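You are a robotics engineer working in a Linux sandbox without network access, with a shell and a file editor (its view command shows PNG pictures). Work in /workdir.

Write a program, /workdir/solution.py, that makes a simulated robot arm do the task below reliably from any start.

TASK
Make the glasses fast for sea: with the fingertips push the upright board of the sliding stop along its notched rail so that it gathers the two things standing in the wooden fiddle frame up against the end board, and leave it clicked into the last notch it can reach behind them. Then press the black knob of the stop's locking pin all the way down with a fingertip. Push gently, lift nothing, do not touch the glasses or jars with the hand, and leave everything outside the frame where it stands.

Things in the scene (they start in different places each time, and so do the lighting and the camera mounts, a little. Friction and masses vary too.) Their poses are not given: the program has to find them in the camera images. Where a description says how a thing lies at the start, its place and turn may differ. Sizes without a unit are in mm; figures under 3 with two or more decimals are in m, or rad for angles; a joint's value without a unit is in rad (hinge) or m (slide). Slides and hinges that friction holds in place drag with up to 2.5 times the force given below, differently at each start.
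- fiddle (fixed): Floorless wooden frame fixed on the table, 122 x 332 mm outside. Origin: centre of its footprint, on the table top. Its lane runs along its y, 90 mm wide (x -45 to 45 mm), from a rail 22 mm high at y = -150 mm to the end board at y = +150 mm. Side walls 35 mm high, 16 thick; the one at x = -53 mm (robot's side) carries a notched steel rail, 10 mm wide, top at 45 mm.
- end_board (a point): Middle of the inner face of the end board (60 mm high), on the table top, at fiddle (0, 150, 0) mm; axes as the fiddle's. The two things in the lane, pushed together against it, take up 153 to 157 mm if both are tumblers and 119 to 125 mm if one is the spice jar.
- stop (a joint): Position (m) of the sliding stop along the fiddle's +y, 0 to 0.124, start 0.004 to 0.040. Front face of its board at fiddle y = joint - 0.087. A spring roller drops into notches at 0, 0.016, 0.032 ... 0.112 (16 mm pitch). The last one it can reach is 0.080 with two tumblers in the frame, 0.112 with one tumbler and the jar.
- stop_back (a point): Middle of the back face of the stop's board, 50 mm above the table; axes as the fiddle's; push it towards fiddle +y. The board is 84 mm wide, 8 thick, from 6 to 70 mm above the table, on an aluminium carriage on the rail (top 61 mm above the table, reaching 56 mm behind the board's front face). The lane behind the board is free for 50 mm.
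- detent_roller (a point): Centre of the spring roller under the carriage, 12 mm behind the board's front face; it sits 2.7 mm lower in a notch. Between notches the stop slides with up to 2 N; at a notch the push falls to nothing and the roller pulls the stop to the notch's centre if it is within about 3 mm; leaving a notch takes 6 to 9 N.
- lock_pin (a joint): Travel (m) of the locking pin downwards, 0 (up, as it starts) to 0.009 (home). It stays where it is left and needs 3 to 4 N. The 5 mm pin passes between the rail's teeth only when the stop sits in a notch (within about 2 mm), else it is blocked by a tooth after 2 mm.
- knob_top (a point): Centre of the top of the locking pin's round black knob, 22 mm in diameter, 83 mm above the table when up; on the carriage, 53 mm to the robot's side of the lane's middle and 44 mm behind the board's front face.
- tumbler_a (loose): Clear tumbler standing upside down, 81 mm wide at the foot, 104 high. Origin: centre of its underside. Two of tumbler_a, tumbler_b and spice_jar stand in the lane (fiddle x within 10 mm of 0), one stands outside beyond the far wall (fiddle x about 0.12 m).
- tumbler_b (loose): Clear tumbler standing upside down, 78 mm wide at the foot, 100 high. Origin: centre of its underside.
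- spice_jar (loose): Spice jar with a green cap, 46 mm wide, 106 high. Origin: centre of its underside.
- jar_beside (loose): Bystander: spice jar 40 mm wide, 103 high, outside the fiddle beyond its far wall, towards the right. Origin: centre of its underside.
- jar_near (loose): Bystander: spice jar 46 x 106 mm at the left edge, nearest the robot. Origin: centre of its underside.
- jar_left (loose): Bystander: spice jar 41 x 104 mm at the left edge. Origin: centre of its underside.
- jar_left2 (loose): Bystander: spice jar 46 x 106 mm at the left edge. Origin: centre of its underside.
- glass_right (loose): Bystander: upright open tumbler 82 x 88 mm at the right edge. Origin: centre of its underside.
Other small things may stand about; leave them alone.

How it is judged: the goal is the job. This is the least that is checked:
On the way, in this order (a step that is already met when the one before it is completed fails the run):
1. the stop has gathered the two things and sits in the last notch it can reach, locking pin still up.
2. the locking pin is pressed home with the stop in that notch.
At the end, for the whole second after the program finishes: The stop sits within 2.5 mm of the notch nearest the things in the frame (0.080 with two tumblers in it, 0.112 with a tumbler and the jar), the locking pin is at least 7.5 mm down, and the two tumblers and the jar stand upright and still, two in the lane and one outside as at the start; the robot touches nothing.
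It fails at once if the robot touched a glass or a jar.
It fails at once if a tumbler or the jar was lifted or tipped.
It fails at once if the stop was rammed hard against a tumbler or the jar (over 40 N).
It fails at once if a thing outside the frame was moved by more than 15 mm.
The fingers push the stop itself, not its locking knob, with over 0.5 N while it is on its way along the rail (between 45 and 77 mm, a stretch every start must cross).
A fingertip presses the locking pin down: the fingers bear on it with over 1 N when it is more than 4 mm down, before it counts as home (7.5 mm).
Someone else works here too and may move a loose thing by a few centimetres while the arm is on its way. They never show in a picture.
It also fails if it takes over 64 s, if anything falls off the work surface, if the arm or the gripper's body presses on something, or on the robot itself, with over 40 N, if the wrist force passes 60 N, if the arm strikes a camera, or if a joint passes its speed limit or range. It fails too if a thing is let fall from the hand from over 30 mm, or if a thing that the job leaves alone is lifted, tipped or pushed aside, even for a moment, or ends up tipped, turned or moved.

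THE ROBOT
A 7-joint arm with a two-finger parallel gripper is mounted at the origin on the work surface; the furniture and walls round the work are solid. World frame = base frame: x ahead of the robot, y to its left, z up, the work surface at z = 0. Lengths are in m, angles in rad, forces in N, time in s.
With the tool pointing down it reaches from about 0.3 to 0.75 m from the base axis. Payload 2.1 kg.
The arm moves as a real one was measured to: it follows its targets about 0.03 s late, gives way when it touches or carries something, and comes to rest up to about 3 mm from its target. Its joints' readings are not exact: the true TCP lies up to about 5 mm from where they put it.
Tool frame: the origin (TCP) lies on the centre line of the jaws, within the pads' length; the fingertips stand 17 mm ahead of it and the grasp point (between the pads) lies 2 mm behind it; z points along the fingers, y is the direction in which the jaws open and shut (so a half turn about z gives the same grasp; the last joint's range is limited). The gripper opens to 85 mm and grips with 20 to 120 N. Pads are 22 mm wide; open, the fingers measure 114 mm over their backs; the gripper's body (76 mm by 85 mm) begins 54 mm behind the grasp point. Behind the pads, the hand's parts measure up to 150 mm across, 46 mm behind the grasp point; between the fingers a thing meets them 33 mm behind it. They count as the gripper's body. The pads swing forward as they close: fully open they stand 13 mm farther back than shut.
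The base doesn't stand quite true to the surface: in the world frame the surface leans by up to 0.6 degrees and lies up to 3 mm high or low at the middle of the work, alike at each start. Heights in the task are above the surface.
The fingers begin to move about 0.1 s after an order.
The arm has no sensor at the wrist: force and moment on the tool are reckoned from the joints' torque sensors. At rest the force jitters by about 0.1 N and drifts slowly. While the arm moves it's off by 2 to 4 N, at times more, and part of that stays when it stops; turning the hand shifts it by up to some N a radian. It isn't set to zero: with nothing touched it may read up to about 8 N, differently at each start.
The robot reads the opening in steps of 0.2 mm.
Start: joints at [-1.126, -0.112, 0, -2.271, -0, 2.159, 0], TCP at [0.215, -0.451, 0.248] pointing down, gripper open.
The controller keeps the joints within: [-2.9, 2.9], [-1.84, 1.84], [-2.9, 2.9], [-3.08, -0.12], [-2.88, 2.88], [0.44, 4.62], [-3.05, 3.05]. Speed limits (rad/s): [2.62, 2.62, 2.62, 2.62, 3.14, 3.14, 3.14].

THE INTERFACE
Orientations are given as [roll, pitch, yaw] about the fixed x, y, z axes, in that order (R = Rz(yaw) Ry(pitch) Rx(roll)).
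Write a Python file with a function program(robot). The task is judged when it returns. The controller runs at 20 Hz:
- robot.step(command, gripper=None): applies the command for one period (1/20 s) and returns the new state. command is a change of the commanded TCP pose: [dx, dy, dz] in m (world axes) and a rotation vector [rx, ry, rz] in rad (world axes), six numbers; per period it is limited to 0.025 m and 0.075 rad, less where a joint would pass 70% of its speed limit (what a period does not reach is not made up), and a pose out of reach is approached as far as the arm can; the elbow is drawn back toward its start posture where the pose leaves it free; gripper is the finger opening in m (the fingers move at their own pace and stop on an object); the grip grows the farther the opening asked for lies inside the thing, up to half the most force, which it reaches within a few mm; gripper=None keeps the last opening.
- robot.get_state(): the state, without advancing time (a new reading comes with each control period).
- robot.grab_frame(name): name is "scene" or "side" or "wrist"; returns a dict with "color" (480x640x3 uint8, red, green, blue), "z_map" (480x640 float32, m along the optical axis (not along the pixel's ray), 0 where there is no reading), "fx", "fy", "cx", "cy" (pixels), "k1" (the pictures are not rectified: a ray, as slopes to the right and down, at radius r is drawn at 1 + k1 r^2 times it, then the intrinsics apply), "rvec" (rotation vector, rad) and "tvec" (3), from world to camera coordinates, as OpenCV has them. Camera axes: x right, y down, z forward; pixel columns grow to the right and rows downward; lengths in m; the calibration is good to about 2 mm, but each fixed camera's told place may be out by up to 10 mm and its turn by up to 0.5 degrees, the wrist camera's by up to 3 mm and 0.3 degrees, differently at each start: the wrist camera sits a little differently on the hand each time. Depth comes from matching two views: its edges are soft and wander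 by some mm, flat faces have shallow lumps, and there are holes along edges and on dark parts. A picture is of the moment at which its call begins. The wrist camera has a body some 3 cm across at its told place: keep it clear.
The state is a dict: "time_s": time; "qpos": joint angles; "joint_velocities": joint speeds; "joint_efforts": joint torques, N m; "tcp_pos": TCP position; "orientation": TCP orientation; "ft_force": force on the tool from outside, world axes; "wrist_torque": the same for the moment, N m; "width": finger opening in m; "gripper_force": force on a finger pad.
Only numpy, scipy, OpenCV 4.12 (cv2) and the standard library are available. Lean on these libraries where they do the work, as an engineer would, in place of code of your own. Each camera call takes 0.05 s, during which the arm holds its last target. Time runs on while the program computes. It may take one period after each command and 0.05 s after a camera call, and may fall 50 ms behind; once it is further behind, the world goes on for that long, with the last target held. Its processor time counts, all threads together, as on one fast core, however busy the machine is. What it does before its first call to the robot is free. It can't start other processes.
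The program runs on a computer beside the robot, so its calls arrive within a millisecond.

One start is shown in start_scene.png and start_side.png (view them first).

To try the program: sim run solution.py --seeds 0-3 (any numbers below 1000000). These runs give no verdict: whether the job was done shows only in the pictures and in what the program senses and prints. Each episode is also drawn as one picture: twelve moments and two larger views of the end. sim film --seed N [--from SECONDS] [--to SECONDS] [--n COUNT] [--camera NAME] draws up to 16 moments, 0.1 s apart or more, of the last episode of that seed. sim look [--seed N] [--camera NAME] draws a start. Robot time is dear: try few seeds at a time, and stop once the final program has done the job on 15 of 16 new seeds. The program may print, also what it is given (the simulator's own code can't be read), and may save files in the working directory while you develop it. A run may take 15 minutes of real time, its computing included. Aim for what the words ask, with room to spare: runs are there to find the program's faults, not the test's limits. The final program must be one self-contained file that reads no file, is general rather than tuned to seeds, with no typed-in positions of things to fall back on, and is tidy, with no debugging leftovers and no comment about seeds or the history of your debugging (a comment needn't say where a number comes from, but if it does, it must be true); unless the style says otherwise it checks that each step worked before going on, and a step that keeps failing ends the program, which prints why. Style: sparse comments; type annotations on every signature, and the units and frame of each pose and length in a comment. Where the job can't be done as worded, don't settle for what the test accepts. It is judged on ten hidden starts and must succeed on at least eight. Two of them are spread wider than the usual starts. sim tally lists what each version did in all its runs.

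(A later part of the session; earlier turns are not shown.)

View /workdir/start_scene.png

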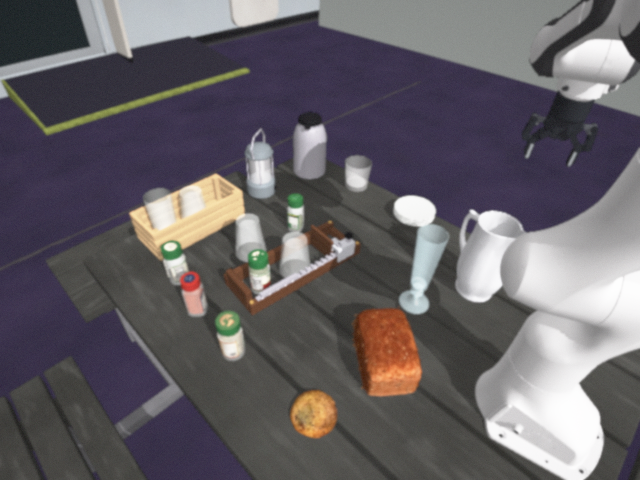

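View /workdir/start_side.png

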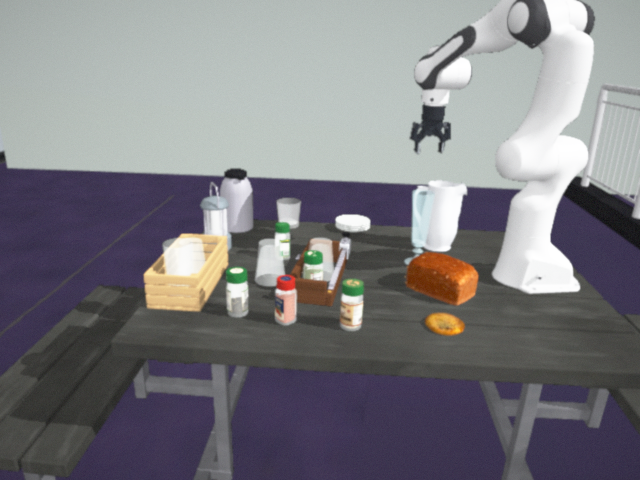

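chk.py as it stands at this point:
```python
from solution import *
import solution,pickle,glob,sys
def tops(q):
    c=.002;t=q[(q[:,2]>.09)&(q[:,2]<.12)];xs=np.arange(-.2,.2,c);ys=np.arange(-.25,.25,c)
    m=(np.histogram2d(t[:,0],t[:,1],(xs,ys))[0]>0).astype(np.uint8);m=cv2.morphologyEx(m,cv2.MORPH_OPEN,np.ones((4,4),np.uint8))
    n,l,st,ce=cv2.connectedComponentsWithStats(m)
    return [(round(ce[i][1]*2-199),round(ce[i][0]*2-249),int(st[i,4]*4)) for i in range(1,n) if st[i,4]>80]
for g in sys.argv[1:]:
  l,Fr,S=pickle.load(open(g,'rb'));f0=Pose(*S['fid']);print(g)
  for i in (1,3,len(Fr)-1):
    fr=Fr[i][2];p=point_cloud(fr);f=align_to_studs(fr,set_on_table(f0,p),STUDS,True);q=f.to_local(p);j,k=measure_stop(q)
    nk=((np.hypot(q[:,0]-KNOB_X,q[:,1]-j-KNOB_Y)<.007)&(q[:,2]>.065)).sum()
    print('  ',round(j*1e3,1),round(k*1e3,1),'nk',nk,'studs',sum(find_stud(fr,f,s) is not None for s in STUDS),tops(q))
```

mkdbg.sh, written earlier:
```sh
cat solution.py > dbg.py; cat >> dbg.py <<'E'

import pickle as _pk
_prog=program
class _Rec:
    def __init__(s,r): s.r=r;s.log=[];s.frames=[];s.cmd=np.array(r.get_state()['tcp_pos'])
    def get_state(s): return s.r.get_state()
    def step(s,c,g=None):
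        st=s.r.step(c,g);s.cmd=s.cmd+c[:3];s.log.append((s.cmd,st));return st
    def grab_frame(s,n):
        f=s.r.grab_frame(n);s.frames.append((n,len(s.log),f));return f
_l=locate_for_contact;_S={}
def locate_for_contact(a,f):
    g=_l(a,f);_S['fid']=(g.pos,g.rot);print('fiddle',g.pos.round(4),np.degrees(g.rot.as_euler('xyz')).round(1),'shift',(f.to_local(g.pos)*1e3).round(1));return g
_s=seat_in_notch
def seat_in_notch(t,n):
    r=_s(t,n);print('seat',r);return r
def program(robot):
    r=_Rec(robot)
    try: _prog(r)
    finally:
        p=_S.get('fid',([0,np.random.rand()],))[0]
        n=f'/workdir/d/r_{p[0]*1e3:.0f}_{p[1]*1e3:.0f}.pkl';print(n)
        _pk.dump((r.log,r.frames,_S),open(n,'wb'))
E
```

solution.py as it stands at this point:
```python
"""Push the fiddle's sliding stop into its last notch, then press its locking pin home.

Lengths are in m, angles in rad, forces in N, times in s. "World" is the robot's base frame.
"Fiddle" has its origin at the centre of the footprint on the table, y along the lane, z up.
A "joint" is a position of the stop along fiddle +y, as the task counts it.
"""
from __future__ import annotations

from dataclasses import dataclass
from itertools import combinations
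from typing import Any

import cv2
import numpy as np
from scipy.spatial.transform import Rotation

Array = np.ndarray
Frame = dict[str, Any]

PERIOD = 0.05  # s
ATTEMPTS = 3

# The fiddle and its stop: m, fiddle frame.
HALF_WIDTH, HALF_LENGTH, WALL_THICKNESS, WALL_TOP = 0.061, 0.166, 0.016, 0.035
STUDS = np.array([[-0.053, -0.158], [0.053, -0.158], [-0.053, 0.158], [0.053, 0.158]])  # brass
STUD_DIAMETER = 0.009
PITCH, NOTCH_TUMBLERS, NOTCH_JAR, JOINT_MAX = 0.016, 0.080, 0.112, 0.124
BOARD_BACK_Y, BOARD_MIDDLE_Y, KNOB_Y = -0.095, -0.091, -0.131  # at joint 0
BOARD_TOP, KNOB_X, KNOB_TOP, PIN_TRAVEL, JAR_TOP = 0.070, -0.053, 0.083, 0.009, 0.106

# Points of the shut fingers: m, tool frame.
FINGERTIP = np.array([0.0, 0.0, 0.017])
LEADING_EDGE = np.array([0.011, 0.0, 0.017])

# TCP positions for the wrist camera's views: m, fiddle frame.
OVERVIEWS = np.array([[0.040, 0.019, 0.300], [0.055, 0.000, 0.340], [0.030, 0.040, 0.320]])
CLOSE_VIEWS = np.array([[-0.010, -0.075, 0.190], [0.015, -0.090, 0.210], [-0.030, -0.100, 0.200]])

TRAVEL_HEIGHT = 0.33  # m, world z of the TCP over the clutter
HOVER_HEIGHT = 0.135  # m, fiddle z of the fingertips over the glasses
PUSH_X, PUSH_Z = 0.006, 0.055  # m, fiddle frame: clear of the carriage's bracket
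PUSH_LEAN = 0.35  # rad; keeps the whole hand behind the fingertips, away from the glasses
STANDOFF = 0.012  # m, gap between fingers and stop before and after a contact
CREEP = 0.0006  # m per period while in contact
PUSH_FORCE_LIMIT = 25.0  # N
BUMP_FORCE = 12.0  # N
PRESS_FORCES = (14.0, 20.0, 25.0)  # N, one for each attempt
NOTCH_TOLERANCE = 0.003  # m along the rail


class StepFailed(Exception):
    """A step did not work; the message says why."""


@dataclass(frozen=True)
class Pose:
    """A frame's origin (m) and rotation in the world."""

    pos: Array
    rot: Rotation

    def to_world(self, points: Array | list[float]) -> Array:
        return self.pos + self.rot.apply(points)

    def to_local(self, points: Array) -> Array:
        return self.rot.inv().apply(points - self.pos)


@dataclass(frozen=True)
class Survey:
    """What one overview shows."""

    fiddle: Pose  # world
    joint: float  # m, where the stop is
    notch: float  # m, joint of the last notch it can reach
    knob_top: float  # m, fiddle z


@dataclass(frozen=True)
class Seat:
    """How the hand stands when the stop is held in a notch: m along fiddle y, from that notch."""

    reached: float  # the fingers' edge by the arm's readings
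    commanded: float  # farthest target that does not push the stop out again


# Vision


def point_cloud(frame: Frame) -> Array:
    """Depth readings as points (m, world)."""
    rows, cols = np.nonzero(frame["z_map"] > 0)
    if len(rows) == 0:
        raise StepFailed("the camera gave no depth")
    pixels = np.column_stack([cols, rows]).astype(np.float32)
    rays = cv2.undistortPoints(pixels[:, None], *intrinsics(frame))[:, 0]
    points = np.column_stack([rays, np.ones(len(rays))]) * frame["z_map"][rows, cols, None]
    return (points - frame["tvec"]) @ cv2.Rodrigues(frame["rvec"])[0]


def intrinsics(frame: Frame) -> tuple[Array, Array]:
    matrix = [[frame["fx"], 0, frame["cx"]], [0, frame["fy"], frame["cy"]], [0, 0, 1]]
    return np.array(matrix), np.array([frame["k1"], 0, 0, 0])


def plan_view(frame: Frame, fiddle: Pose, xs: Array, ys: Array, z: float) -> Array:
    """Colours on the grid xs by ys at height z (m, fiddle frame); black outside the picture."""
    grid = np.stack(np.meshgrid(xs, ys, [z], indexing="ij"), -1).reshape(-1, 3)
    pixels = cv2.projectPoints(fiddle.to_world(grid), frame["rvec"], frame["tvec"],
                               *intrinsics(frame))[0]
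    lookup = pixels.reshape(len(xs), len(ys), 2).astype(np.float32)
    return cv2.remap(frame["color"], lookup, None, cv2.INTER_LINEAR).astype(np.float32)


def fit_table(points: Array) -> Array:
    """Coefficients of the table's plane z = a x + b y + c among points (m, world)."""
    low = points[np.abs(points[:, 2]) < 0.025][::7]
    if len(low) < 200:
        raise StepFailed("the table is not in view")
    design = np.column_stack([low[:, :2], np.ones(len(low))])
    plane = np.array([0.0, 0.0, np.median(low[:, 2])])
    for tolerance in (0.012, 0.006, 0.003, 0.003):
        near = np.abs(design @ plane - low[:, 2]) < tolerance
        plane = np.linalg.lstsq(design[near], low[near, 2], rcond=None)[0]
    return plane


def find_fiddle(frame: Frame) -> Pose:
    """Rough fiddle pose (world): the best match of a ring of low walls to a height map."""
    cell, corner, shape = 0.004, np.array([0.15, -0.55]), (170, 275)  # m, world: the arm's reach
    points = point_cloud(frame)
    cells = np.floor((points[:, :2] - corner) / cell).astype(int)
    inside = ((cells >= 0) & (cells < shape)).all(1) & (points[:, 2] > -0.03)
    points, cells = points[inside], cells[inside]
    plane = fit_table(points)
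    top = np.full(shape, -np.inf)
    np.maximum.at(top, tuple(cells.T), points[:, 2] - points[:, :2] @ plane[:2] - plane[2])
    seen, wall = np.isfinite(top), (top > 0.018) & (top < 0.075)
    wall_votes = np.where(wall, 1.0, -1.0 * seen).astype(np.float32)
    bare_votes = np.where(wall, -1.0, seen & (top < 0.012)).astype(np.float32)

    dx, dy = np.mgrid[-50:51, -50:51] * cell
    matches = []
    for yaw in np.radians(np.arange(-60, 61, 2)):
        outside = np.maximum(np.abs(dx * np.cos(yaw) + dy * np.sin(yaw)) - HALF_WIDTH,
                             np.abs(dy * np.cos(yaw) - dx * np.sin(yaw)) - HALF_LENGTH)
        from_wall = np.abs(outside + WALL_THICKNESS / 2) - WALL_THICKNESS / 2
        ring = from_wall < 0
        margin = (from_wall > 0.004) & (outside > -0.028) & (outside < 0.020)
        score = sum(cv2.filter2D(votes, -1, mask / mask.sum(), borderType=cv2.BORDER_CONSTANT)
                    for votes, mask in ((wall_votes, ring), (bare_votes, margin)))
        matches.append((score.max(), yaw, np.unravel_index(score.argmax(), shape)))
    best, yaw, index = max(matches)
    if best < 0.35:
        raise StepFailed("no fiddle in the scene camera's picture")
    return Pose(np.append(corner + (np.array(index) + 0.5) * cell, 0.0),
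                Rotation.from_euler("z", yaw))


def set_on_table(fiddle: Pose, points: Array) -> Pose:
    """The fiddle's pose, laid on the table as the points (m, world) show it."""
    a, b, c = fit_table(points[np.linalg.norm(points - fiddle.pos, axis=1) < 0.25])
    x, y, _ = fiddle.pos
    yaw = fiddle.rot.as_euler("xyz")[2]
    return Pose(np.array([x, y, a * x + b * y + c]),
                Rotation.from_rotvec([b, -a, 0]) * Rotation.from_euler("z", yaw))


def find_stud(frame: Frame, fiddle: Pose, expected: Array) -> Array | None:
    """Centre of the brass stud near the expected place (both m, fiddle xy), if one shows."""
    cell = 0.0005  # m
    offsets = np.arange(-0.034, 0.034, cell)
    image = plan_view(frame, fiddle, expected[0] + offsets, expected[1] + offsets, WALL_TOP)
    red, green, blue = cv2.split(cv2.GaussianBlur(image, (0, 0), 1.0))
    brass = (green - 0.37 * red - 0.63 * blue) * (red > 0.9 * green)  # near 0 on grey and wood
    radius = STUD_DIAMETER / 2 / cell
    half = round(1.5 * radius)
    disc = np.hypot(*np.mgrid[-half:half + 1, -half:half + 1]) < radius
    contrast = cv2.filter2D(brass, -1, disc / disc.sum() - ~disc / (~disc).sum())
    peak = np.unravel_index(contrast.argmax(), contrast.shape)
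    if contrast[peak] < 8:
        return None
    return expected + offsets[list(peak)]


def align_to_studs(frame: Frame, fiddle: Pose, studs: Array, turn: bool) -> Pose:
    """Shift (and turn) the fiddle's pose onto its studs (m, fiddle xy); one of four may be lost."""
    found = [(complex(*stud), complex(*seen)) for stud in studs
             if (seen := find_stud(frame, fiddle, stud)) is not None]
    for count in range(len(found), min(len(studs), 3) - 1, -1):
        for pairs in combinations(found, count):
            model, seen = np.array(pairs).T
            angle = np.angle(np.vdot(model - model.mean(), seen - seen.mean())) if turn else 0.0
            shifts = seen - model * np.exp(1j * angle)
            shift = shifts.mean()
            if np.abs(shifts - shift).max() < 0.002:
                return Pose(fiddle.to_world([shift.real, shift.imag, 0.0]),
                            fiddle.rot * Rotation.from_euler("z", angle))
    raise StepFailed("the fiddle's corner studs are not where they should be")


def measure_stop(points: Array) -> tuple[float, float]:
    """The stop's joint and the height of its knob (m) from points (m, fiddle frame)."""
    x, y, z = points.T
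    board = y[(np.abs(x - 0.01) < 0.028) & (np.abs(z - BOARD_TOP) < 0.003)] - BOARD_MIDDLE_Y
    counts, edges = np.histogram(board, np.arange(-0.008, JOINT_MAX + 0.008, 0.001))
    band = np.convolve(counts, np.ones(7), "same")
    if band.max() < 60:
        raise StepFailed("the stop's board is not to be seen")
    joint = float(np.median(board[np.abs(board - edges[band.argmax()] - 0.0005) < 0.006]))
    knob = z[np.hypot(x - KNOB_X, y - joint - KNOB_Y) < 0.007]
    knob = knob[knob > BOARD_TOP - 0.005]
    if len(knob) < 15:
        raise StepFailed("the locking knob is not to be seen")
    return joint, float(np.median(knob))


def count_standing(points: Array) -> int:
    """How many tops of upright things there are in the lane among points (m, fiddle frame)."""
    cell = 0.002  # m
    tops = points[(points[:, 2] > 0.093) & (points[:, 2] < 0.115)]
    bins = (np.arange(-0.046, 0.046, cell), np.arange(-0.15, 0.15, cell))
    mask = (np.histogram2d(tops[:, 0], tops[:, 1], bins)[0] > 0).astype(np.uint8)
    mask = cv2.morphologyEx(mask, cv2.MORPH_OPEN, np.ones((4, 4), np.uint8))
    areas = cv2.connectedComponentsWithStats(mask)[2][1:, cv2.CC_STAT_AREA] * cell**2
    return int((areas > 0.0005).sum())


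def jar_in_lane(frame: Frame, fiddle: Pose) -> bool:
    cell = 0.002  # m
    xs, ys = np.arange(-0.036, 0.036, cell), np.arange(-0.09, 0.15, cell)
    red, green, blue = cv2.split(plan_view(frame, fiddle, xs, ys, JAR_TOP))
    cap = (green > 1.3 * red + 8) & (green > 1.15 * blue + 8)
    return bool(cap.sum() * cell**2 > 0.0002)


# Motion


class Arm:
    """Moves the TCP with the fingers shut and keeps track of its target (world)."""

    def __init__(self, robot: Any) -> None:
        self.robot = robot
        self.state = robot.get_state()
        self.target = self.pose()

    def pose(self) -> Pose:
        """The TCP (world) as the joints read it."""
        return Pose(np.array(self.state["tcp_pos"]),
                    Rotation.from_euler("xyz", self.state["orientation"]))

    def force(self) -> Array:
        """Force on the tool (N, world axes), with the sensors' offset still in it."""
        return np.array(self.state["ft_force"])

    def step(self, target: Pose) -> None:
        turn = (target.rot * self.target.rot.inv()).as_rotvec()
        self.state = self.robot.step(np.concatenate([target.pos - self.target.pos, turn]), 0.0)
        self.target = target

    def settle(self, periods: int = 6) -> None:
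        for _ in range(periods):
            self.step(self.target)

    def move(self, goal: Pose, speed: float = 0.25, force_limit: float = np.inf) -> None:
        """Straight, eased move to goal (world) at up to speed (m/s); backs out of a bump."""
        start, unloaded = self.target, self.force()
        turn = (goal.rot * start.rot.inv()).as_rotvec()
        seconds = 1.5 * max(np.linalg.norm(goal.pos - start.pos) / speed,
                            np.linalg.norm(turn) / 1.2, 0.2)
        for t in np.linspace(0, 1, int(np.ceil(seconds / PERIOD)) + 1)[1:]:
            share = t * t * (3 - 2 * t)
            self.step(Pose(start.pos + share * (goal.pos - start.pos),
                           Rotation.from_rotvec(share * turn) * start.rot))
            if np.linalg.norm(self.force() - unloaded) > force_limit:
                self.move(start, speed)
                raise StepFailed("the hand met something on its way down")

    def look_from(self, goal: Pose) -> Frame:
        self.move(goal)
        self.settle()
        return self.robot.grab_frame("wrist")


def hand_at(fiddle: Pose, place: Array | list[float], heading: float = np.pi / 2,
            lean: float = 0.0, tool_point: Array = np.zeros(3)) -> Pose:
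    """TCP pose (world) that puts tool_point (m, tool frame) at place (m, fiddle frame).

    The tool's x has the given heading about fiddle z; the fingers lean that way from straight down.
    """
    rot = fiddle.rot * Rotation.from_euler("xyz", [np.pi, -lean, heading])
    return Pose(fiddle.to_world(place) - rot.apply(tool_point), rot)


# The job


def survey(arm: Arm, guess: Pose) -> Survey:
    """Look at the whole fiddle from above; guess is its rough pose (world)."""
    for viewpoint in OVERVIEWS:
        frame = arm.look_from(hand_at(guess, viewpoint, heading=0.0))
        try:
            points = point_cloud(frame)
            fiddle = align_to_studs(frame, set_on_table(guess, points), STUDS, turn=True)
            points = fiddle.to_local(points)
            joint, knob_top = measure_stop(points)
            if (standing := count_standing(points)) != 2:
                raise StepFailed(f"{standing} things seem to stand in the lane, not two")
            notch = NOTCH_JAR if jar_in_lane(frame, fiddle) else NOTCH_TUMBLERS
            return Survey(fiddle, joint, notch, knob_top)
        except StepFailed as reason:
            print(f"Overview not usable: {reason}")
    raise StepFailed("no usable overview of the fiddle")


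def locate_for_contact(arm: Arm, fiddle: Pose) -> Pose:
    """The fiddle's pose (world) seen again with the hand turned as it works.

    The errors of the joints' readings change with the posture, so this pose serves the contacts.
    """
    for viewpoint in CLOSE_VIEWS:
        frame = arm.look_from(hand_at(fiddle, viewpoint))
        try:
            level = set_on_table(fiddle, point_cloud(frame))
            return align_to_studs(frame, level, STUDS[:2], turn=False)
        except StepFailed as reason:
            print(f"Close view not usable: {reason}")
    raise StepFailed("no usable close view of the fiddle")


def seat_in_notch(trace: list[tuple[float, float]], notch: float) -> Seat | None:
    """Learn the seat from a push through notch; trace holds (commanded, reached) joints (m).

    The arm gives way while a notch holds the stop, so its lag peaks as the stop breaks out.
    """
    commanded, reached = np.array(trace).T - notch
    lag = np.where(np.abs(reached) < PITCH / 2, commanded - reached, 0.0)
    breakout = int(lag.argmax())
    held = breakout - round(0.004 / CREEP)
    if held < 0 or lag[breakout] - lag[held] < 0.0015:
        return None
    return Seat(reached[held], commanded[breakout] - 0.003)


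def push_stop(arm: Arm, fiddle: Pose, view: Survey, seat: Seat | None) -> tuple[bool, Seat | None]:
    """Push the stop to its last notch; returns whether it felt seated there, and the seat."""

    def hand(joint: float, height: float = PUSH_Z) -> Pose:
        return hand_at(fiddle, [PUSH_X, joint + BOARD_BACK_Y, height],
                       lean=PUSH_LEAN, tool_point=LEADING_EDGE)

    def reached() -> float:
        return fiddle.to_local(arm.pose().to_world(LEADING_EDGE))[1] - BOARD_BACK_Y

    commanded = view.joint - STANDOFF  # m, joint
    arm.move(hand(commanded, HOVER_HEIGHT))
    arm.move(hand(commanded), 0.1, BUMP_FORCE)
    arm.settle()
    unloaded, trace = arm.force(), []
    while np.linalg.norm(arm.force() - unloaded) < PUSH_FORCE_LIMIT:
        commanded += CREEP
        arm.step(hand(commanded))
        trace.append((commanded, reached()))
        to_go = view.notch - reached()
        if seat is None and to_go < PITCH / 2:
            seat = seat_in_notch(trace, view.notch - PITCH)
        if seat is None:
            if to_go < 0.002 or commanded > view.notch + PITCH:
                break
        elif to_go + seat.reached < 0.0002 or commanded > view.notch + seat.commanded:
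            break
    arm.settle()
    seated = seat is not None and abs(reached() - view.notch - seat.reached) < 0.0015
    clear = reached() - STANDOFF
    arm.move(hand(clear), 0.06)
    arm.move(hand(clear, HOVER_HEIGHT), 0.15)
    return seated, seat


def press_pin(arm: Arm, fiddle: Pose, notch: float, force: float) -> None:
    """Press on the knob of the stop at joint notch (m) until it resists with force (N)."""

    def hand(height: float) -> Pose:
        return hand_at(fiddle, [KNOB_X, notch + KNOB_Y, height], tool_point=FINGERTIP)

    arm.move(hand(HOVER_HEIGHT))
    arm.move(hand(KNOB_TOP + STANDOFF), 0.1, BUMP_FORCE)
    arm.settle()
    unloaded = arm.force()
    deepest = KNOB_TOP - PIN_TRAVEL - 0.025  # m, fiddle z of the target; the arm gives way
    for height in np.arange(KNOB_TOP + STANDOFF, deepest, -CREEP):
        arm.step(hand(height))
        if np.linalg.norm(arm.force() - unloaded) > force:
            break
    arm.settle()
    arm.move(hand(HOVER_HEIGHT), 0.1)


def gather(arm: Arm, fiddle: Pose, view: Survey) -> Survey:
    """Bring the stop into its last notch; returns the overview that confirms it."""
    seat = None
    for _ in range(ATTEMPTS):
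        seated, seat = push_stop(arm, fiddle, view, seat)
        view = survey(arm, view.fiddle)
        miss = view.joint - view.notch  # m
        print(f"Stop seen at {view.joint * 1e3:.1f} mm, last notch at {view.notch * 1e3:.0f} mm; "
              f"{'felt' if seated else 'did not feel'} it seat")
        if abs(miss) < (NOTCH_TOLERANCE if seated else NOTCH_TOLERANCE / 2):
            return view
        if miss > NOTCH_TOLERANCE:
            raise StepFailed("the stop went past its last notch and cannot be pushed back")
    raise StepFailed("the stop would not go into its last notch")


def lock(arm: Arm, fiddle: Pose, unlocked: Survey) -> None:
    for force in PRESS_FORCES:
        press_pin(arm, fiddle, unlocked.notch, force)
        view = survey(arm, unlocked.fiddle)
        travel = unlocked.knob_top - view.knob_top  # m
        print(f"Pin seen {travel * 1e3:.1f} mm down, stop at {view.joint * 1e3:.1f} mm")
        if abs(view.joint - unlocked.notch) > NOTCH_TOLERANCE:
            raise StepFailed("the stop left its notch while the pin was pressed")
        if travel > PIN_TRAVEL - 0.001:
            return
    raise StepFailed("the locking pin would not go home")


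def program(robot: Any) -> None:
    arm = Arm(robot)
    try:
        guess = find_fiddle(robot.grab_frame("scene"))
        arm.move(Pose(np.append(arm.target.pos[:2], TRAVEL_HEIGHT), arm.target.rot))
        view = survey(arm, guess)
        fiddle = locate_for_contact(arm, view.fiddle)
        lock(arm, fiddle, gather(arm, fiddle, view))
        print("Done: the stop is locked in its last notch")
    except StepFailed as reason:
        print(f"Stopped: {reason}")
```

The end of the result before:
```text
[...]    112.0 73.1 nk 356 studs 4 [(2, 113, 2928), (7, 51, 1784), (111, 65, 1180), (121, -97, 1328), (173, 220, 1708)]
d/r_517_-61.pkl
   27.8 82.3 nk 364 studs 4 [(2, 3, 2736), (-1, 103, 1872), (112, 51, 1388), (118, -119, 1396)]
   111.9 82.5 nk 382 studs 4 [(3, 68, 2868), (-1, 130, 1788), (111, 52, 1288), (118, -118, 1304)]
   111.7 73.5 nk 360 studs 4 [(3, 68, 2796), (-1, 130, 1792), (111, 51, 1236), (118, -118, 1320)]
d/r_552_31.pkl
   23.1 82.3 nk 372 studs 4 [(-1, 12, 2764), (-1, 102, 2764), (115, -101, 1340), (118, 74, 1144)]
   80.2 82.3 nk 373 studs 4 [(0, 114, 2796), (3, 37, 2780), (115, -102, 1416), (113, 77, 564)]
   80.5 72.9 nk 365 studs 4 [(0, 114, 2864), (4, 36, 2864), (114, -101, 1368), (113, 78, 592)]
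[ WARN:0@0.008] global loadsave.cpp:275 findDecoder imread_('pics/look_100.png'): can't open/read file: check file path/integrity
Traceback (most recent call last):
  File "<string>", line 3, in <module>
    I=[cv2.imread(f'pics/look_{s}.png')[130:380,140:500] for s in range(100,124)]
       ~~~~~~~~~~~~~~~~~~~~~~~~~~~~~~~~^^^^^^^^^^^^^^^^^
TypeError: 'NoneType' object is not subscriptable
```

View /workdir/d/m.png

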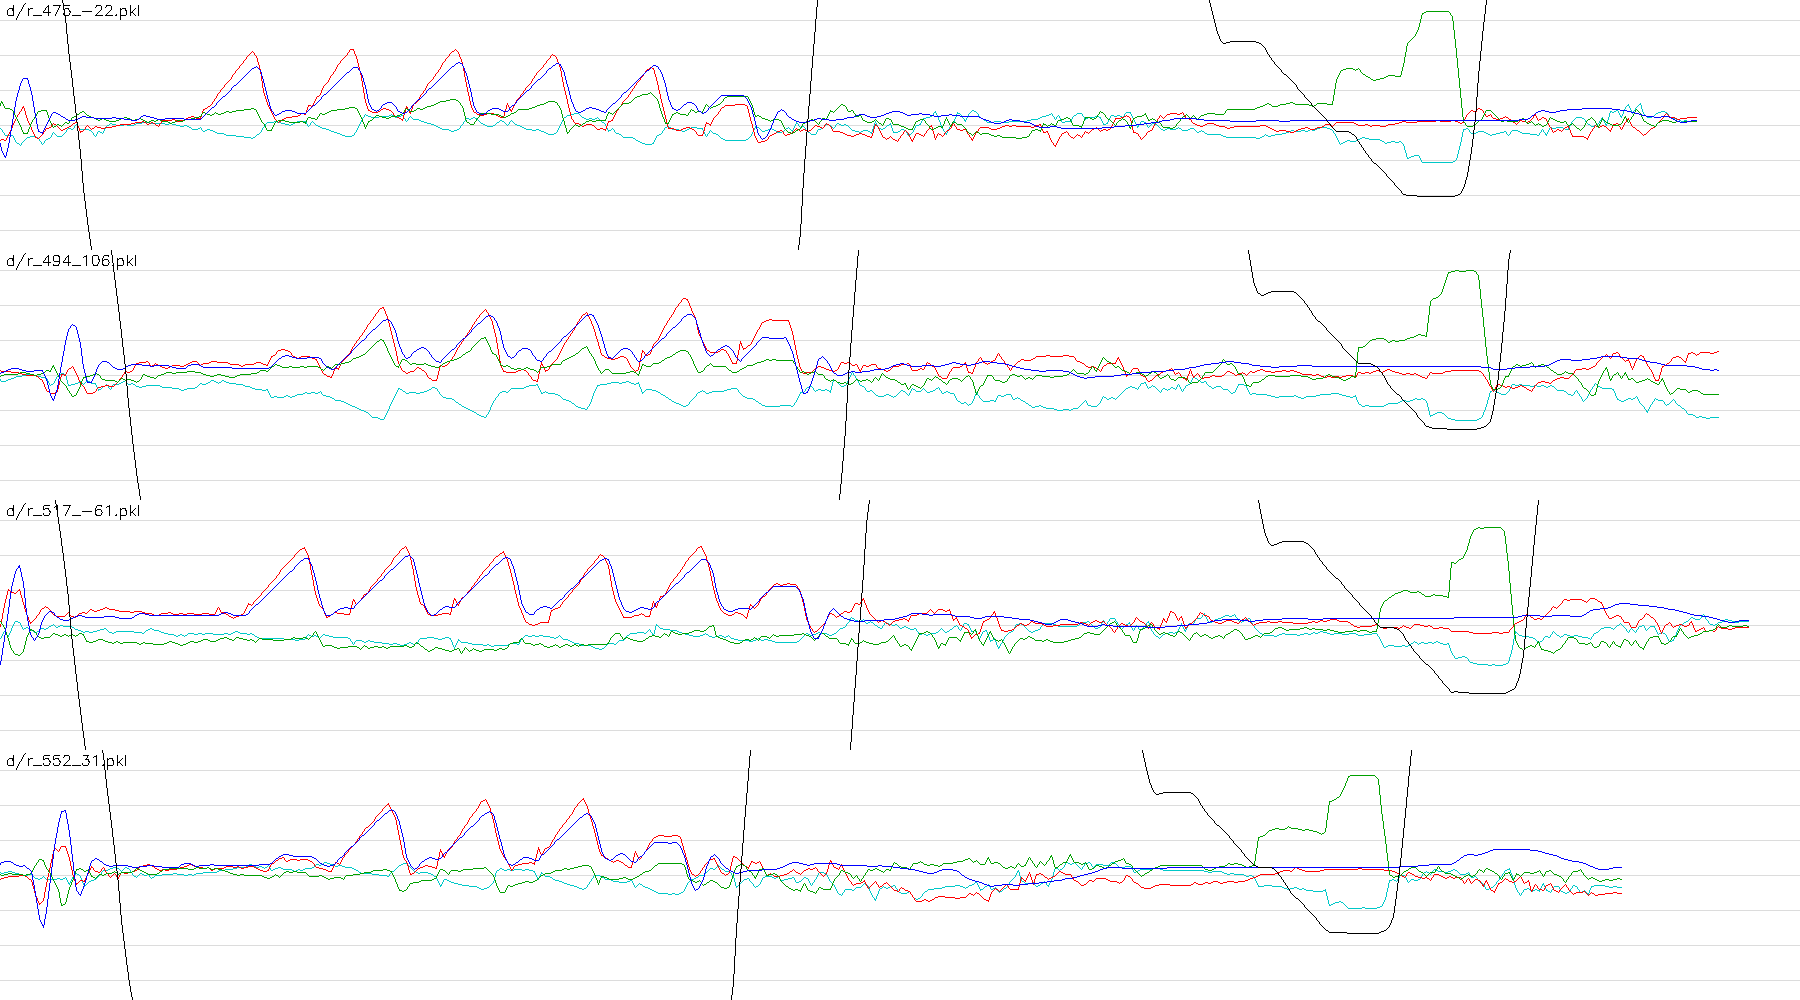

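```bash
cd /workdir; ls -t pics | head -30 | tr '\n' ' '; python3 -c "
import cv2,numpy as np,glob,os
G=sorted(glob.glob('pics/look_*'),key=os.path.getmtime)[-20:]
I=[cv2.imread(g)[130:380,140:500] for g in G]
cv2.imwrite('d/m.png',np.vstack([np.hstack(I[i:i+5]) for i in range(0,20,5)]))"
```

View /workdir/d/m.png

```text
look_28.png look_27.png look_26.png look_25.png look_24.png look_23.png look_22.png look_21.png look_20.png look_19.png look_18.png look_17.png look_16.png look_15.png look_14.png look_13.png look_12.png look_11.png look_10.png look_9.png look_8.png look_7.png look_6.png look_5.png part_0_3.png film_11_5.png film_11_4.png film_11_3.png film_11_2.png film_7_1.png
```

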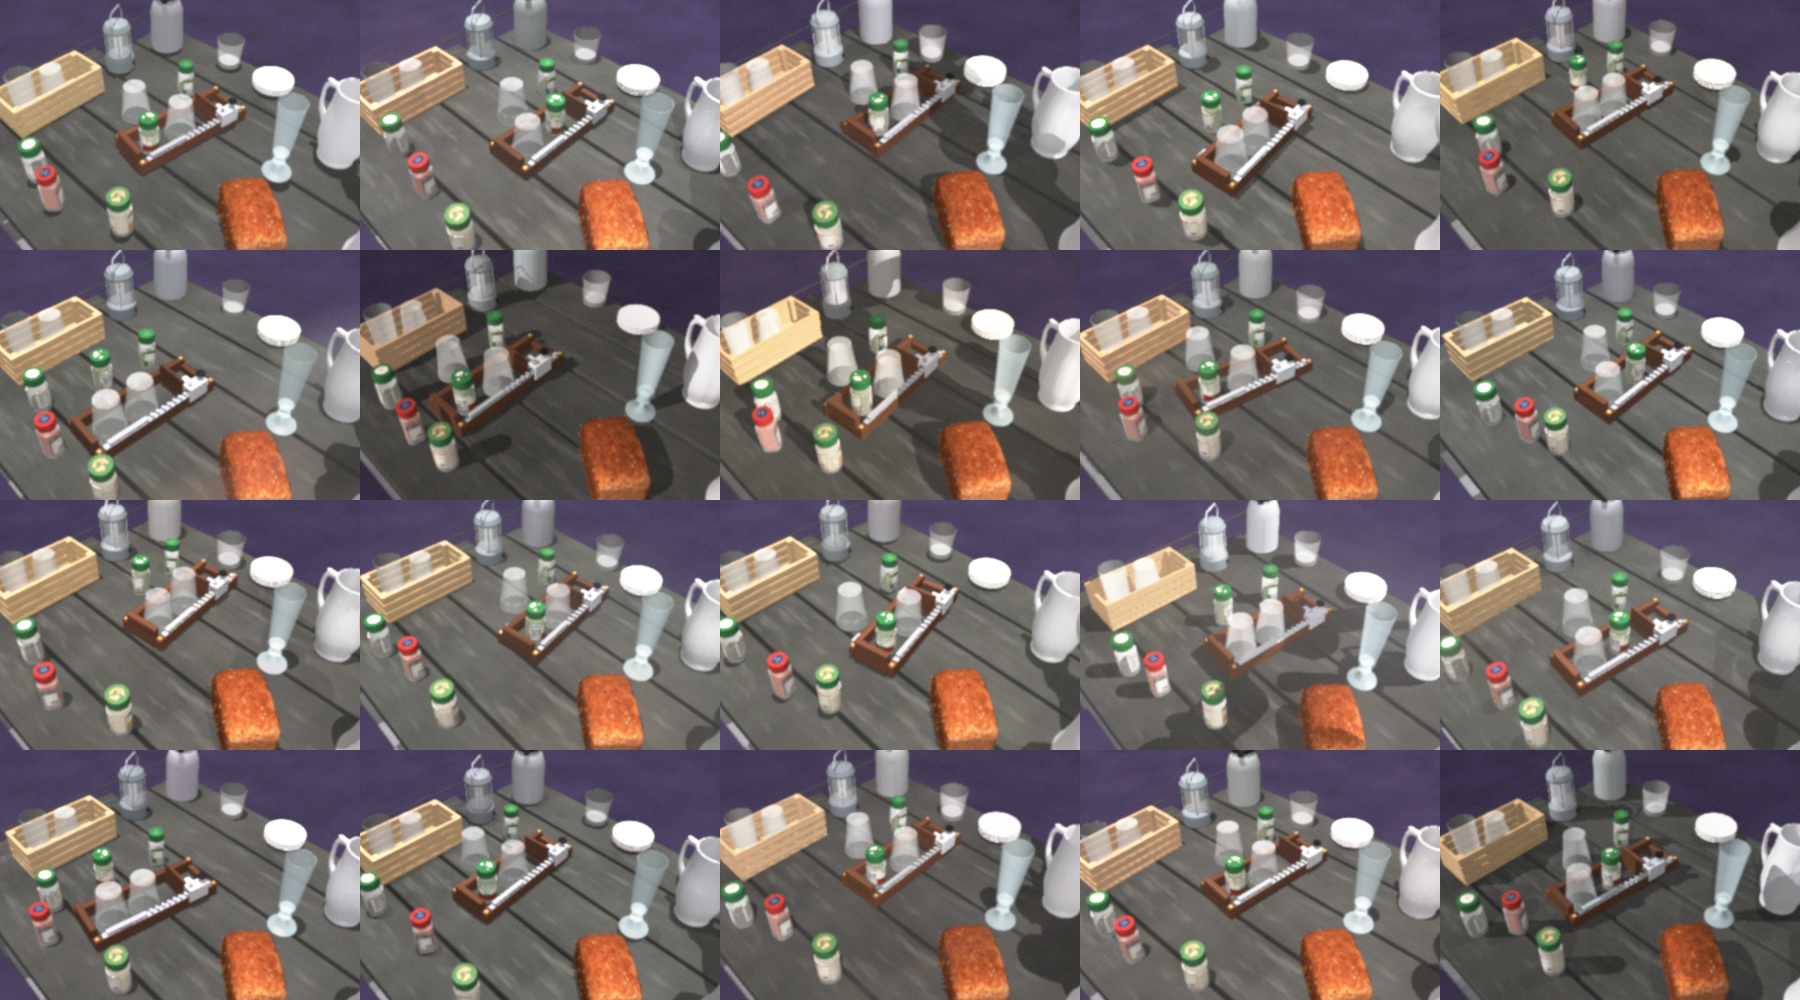

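```bash
cd /workdir; python3 - <<'E'
s=open('solution.py').read()
s=s.replace('''    def move(self, goal: Pose, speed: float = 0.25, force_limit: float = np.inf) -> None:
        """Straight, eased move to goal (world) at up to speed (m/s); backs out of a bump."""''','''    def move(self, goal: Pose, speed: float = 0.25, force_limit: float = np.inf) -> None:
        """Straight, eased move to goal (world) at up to speed (m/s); backs out of a bump (N)."""''')
s=s.replace('''                            np.linalg.norm(turn) / 1.2, 0.2)''','''                            np.linalg.norm(turn) / TURN_RATE, 0.2)''')
s=s.replace('''    def look_from(self, goal: Pose) -> Frame:
        self.move(goal)
        self.settle()
''','''    def go_to(self, goal: Pose, speed: float = 0.25) -> None:
        """Move through free space to goal (world) at up to speed (m/s) and check the arrival."""
        for _ in range(ATTEMPTS):
            self.move(goal, speed)
            self.settle()
            pose = self.pose()
            if (np.linalg.norm(pose.pos - goal.pos) < 0.005
                    and (pose.rot * goal.rot.inv()).magnitude() < 0.03):
                return
            self.target = pose  # the controller drops what a period does not reach
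        raise StepFailed(f"the arm does not reach {goal.pos.round(3)}")

    def look_from(self, goal: Pose) -> Frame:
        """The wrist camera's picture with the TCP at goal (world)."""
        self.go_to(goal)
''')
s=s.replace("arm.move(hand(commanded, HOVER_HEIGHT))","arm.go_to(hand(commanded, HOVER_HEIGHT), 0.1)")
s=s.replace('''    arm.move(hand(HOVER_HEIGHT))
''','''    arm.go_to(hand(HOVER_HEIGHT))
''')
s=s.replace("HOVER_HEIGHT = 0.135","HOVER_HEIGHT = 0.140")
s=s.replace("PUSH_FORCE_LIMIT = 25.0","TURN_RATE = 1.0  # rad/s\nPUSH_FORCE_LIMIT = 25.0")
open('solution.py','w').write(s)
E
sh mkdbg.sh; mkdir -p d/old; mv d/r_* d/old; for s in 110 111 117 123; do sim run dbg.py --seeds $s; done; python3 chk.py d/r_*; python3 - <<'E'
from solution import *
import pickle,glob
rows=[]
for g in sorted(glob.glob('d/r_*')):
  l,Fr,S=pickle.load(open(g,'rb'));rows.append(np.hstack([Fr[i][2]['color'][...,::-1] for i in (1,2,-1)]))
cv2.imwrite('d/m.png',cv2.resize(np.vstack(rows),None,fx=.8,fy=.8))
E
```

View /workdir/d/m.png

```text
seed 110: ran (34.85 s, 0.3 s of it while the program computed)
  peaks (forces smoothed over 0.04 s; joint_speed as a share of its limit): {'wrist_N': 15.47, 'joint_speed': 0.41}
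  printed:
    fiddle [ 0.5616  0.1042 -0.001 ] [-0.5  0.6  0.6] shift [-3.2  2.  -0.7]
    seat Seat(reached=np.float64(-0.0004048768217946308), commanded=np.float64(0.005947174290267326))
    Stop seen at 111.7 mm, last notch at 112 mm; felt it seat
    Pin seen 9.0 mm down, stop at 111.4 mm
    Done: the stop is locked in its last notch
    /workdir/d/r_562_104.pkl
seed 110 drawn, picture: /workdir/pics/film_12_110.png
1 run
seed 111: ran (34.87 s, 0.27 s of it while the program computed)
  peaks (forces smoothed over 0.04 s; joint_speed as a share of its limit): {'wrist_N': 14.77, 'joint_speed': 0.42}
  printed:
    fiddle [ 0.5168  0.0384 -0.0017] [-0.5  0.6  4.7] shift [-3.2  1.  -0.4]
    seat Seat(reached=np.float64(0.0005760452701802504), commanded=np.float64(0.008117333209226352))
    Stop seen at 111.9 mm, last notch at 112 mm; felt it seat
    Pin seen 9.0 mm down, stop at 111.9 mm
    Done: the stop is locked in its last notch
    /workdir/d/r_517_38.pkl
seed 111 drawn, picture: /workdir/pics/film_13_111.png
1 run
seed 117: ran (32.87 s, 0.37 s of it while the program computed)
  peaks (forces smoothed over 0.04 s; joint_speed as a share of its limit): {'wrist_N': 16.76, 'joint_speed': 0.43}
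  printed:
    fiddle [ 0.5158 -0.0104 -0.0042] [-0.4  0.7 -3.1] shift [-1.7 -1.  -0.2]
    seat Seat(reached=np.float64(0.0023205447128452905), commanded=np.float64(0.009680267294405135))
    Stop seen at 80.0 mm, last notch at 80 mm; felt it seat
    Pin seen 9.0 mm down, stop at 80.0 mm
    Done: the stop is locked in its last notch
    /workdir/d/r_516_-10.pkl
seed 117 drawn, picture: /workdir/pics/film_14_117.png
1 run
seed 123: ran (34.31 s, 0.31 s of it while the program computed)
  peaks (forces smoothed over 0.04 s; joint_speed as a share of its limit): {'wrist_N': 16.03, 'joint_speed': 0.42}
  printed:
    fiddle [ 0.5255  0.0216 -0.0017] [-0.5  0.5 -7.3] shift [-2.5  1.5 -0.2]
    seat Seat(reached=np.float64(0.0006126738810641186), commanded=np.float64(0.007241152398713232))
    Stop seen at 112.3 mm, last notch at 112 mm; felt it seat
    Pin seen 8.9 mm down, stop at 111.9 mm
    Done: the stop is locked in its last notch
    /workdir/d/r_526_22.pkl
seed 123 drawn, picture: /workdir/pics/film_15_123.png
1 run
d/r_516_-10.pkl
   17.3 82.1 nk 358 studs 4 [(-1, 7, 2648), (2, 101, 2840), (114, -90, 1272), (112, 73, 800)]
   80.0 82.1 nk 379 studs 4 [(2, 34, 2680), (2, 113, 2908), (115, -90, 1392), (110, 70, 836)]
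   80.0 73.0 nk 359 studs 4 [(2, 34, 2684), (2, 113, 2936), (114, -91, 1344), (110, 71, 816)]
d/r_517_38.pkl
   26.7 82.2 nk 368 studs 4 [(0, 4, 2684), (4, 99, 1820), (115, -92, 1352), (108, 41, 1348), (153, 232, 484)]
   111.9 82.1 nk 383 studs 4 [(3, 68, 2724), (4, 130, 1832), (110, 40, 1564), (114, -92, 1316), (154, 235, 728)]
   111.9 73.1 nk 366 studs 4 [(3, 68, 2776), (4, 129, 1896), (110, 40, 1568), (114, -93, 1360), (154, 234, 688)]
d/r_526_22.pkl
   32.4 82.3 nk 370 studs 4 [(0, 106, 2888), (4, 11, 1748), (117, -113, 1340), (115, 28, 1212)]
   112.3 82.3 nk 381 studs 4 [(0, 113, 2980), (3, 51, 1784), (117, -114, 1404), (119, 26, 1524)]
   111.9 73.4 nk 357 studs 4 [(0, 113, 2924), (3, 51, 1776), (117, -114, 1344), (118, 28, 1492)]
d/r_562_104.pkl
   32.4 81.7 nk 374 studs 4 [(-1, 6, 2776), (0, 106, 1760), (113, 56, 1948), (119, -94, 1376), (141, 214, 1536)]
   111.6 81.9 nk 374 studs 4 [(1, 67, 2864), (0, 129, 1808), (112, 54, 1804), (119, -94, 1384), (141, 216, 1752)]
   111.4 72.9 nk 358 studs 4 [(1, 66, 2852), (0, 129, 1876), (112, 55, 1884), (119, -94, 1424), (140, 216, 1704)]
```

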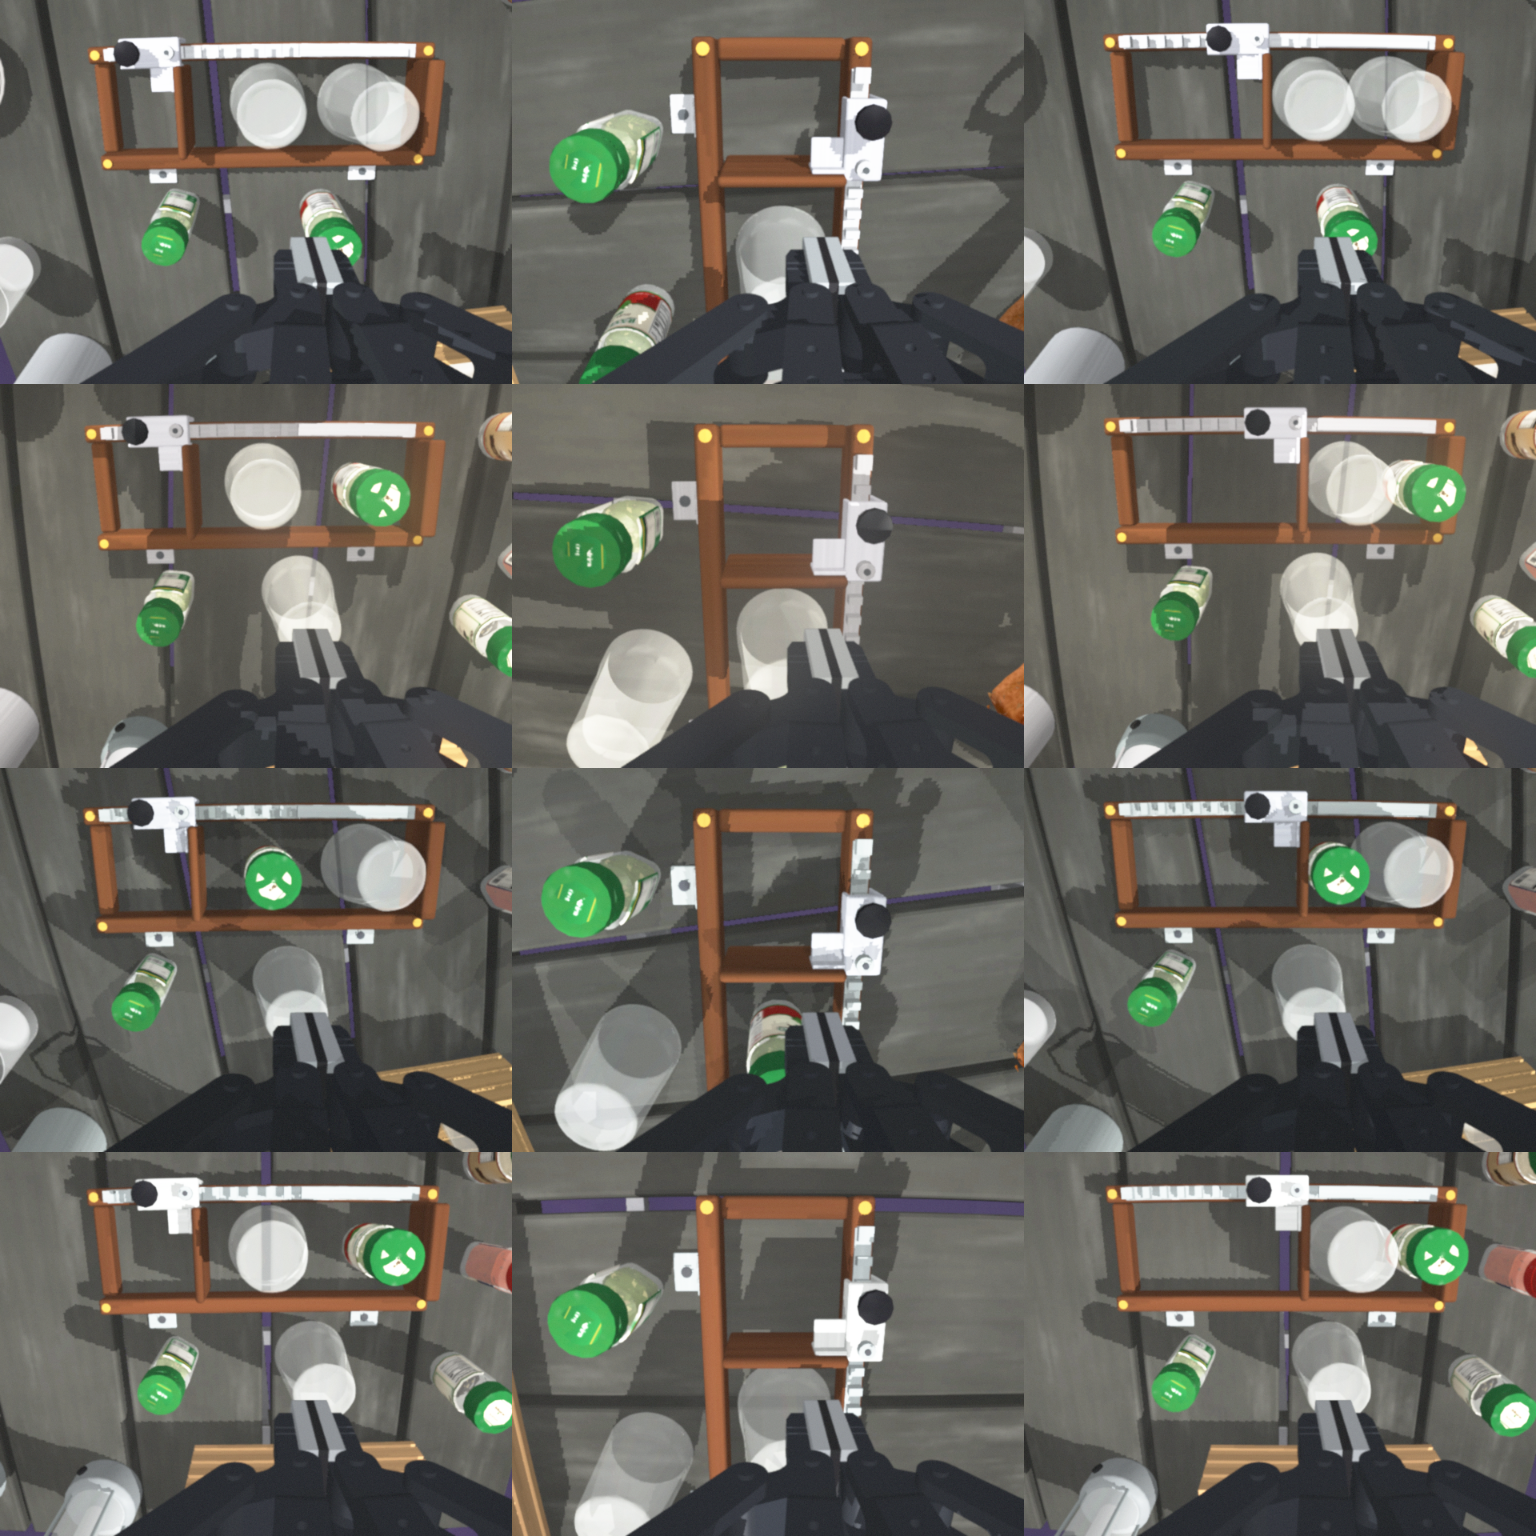

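```bash
cd /workdir; sed -i 's/np.arange(-0.09, 0.15, cell)/np.arange(-0.09, 0.14, cell)/' solution.py
python3 - <<'E'
import pickle,glob,re
s=open('solution.py').read()
s=s.replace("        matches.append((score.max()","        SC.append(score)\n        matches.append((score.max()").replace("    if contrast[peak] < 8:","    CT.append(round(float(contrast[peak])))\n    if contrast[peak] < 8:").replace("    return bool(cap.sum()","    GR.append(int(cap.sum()*4))\n    return bool(cap.sum()")
open('d/dbgm.py','w').write(s+"\nSC=[];CT=[];GR=[]\n")
import sys;sys.path.insert(0,'d')
from dbgm import *
for g in glob.glob('d/r_*')+glob.glob('d/old/r_*'):
  l,Fr,S=pickle.load(open(g,'rb'));SC.clear();CT.clear();GR.clear()
  gs=find_fiddle(Fr[0][2]);m=np.max(SC,0);i=np.unravel_index(m.argmax(),m.shape);b=m.max()
  m[max(i[0]-6,0):i[0]+7,i[1]-6:i[1]+7]=-9
  for k in (1,3):
    fr=Fr[k][2];f=align_to_studs(fr,set_on_table(gs,point_cloud(fr)),STUDS,True);jar_in_lane(fr,f)
  err=np.abs(gs.to_local(f.to_world(np.c_[STUDS,[0]*4]))[:,:2]-STUDS).max()
  print(g,round(b,2),round(m.max(),2),CT,GR,'corner err',round(err*1e3))
E
sh mkdbg.sh; cp dbg.py dbg2.py; cat >> dbg2.py <<'E'
PRESS_FORCES=(3.0,14.0,20.0)
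_p=push_stop;_n=[0]
def push_stop(arm,fiddle,view,seat):
    _n[0]+=1
    if _n[0]==1:
        _p(arm,fiddle,Survey(view.fiddle,view.joint,view.notch-PITCH,view.knob_top),seat)
        return False,None
    return _p(arm,fiddle,view,seat)
E
sim run dbg2.py --seeds 106
```

```text
d/r_516_-10.pkl 0.82 0.51 [59, 57, 58, 40, 58, 57, 57, 31] [0, 0] corner err 12
d/r_526_22.pkl 0.86 0.53 [53, 53, 53, 49, 53, 53, 52, 48] [1380, 1436] corner err 5
d/r_517_38.pkl 0.86 0.58 [57, 56, 53, 28, 56, 57, 53, 27] [1500, 1272] corner err 7
d/r_562_104.pkl 0.81 0.51 [55, 55, 55, 56, 55, 55, 55, 56] [1544, 1280] corner err 7
d/old/r_552_31.pkl 0.81 0.55 [51, 53, 49, 54, 53, 55, 47, 55] [0, 0] corner err 9
d/old/r_517_-61.pkl 0.83 0.55 [57, 56, 57, 56, 57, 56, 57, 56] [1508, 1292] corner err 3
d/old/r_475_-22.pkl 0.89 0.55 [27, 27, 49, 56, 28, 27, 50, 57] [1520, 1336] corner err 5
d/old/r_494_106.pkl 0.87 0.48 [62, 61, 61, 60, 62, 62, 61, 60] [1292, 1372] corner err 6
seed 106: ran (55.17 s, 0.67 s of it while the program computed)
  peaks (forces smoothed over 0.04 s; joint_speed as a share of its limit): {'wrist_N': 13.93, 'joint_speed': 0.42}
  printed:
    fiddle [ 5.333e-01 -6.700e-02 -3.000e-04] [-0.3  0.4 -0.5] shift [-1.7  1.  -0.3]
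    seat Seat(reached=np.float64(0.0011510600355897904), commanded=np.float64(0.007759229387650809))
    Stop seen at 95.9 mm, last notch at 112 mm; did not feel it seat
    seat Seat(reached=np.float64(0.0011327839160039793), commanded=np.float64(0.00769034116825944))
    Stop seen at 111.6 mm, last notch at 112 mm; felt it seat
    Pin seen 0.2 mm down, stop at 111.7 mm
    Pin seen 9.1 mm down, stop at 111.7 mm
    Done: the stop is locked in its last notch
    /workdir/d/r_533_-67.pkl
seed 106 drawn, picture: /workdir/pics/film_16_106.png
1 run
```

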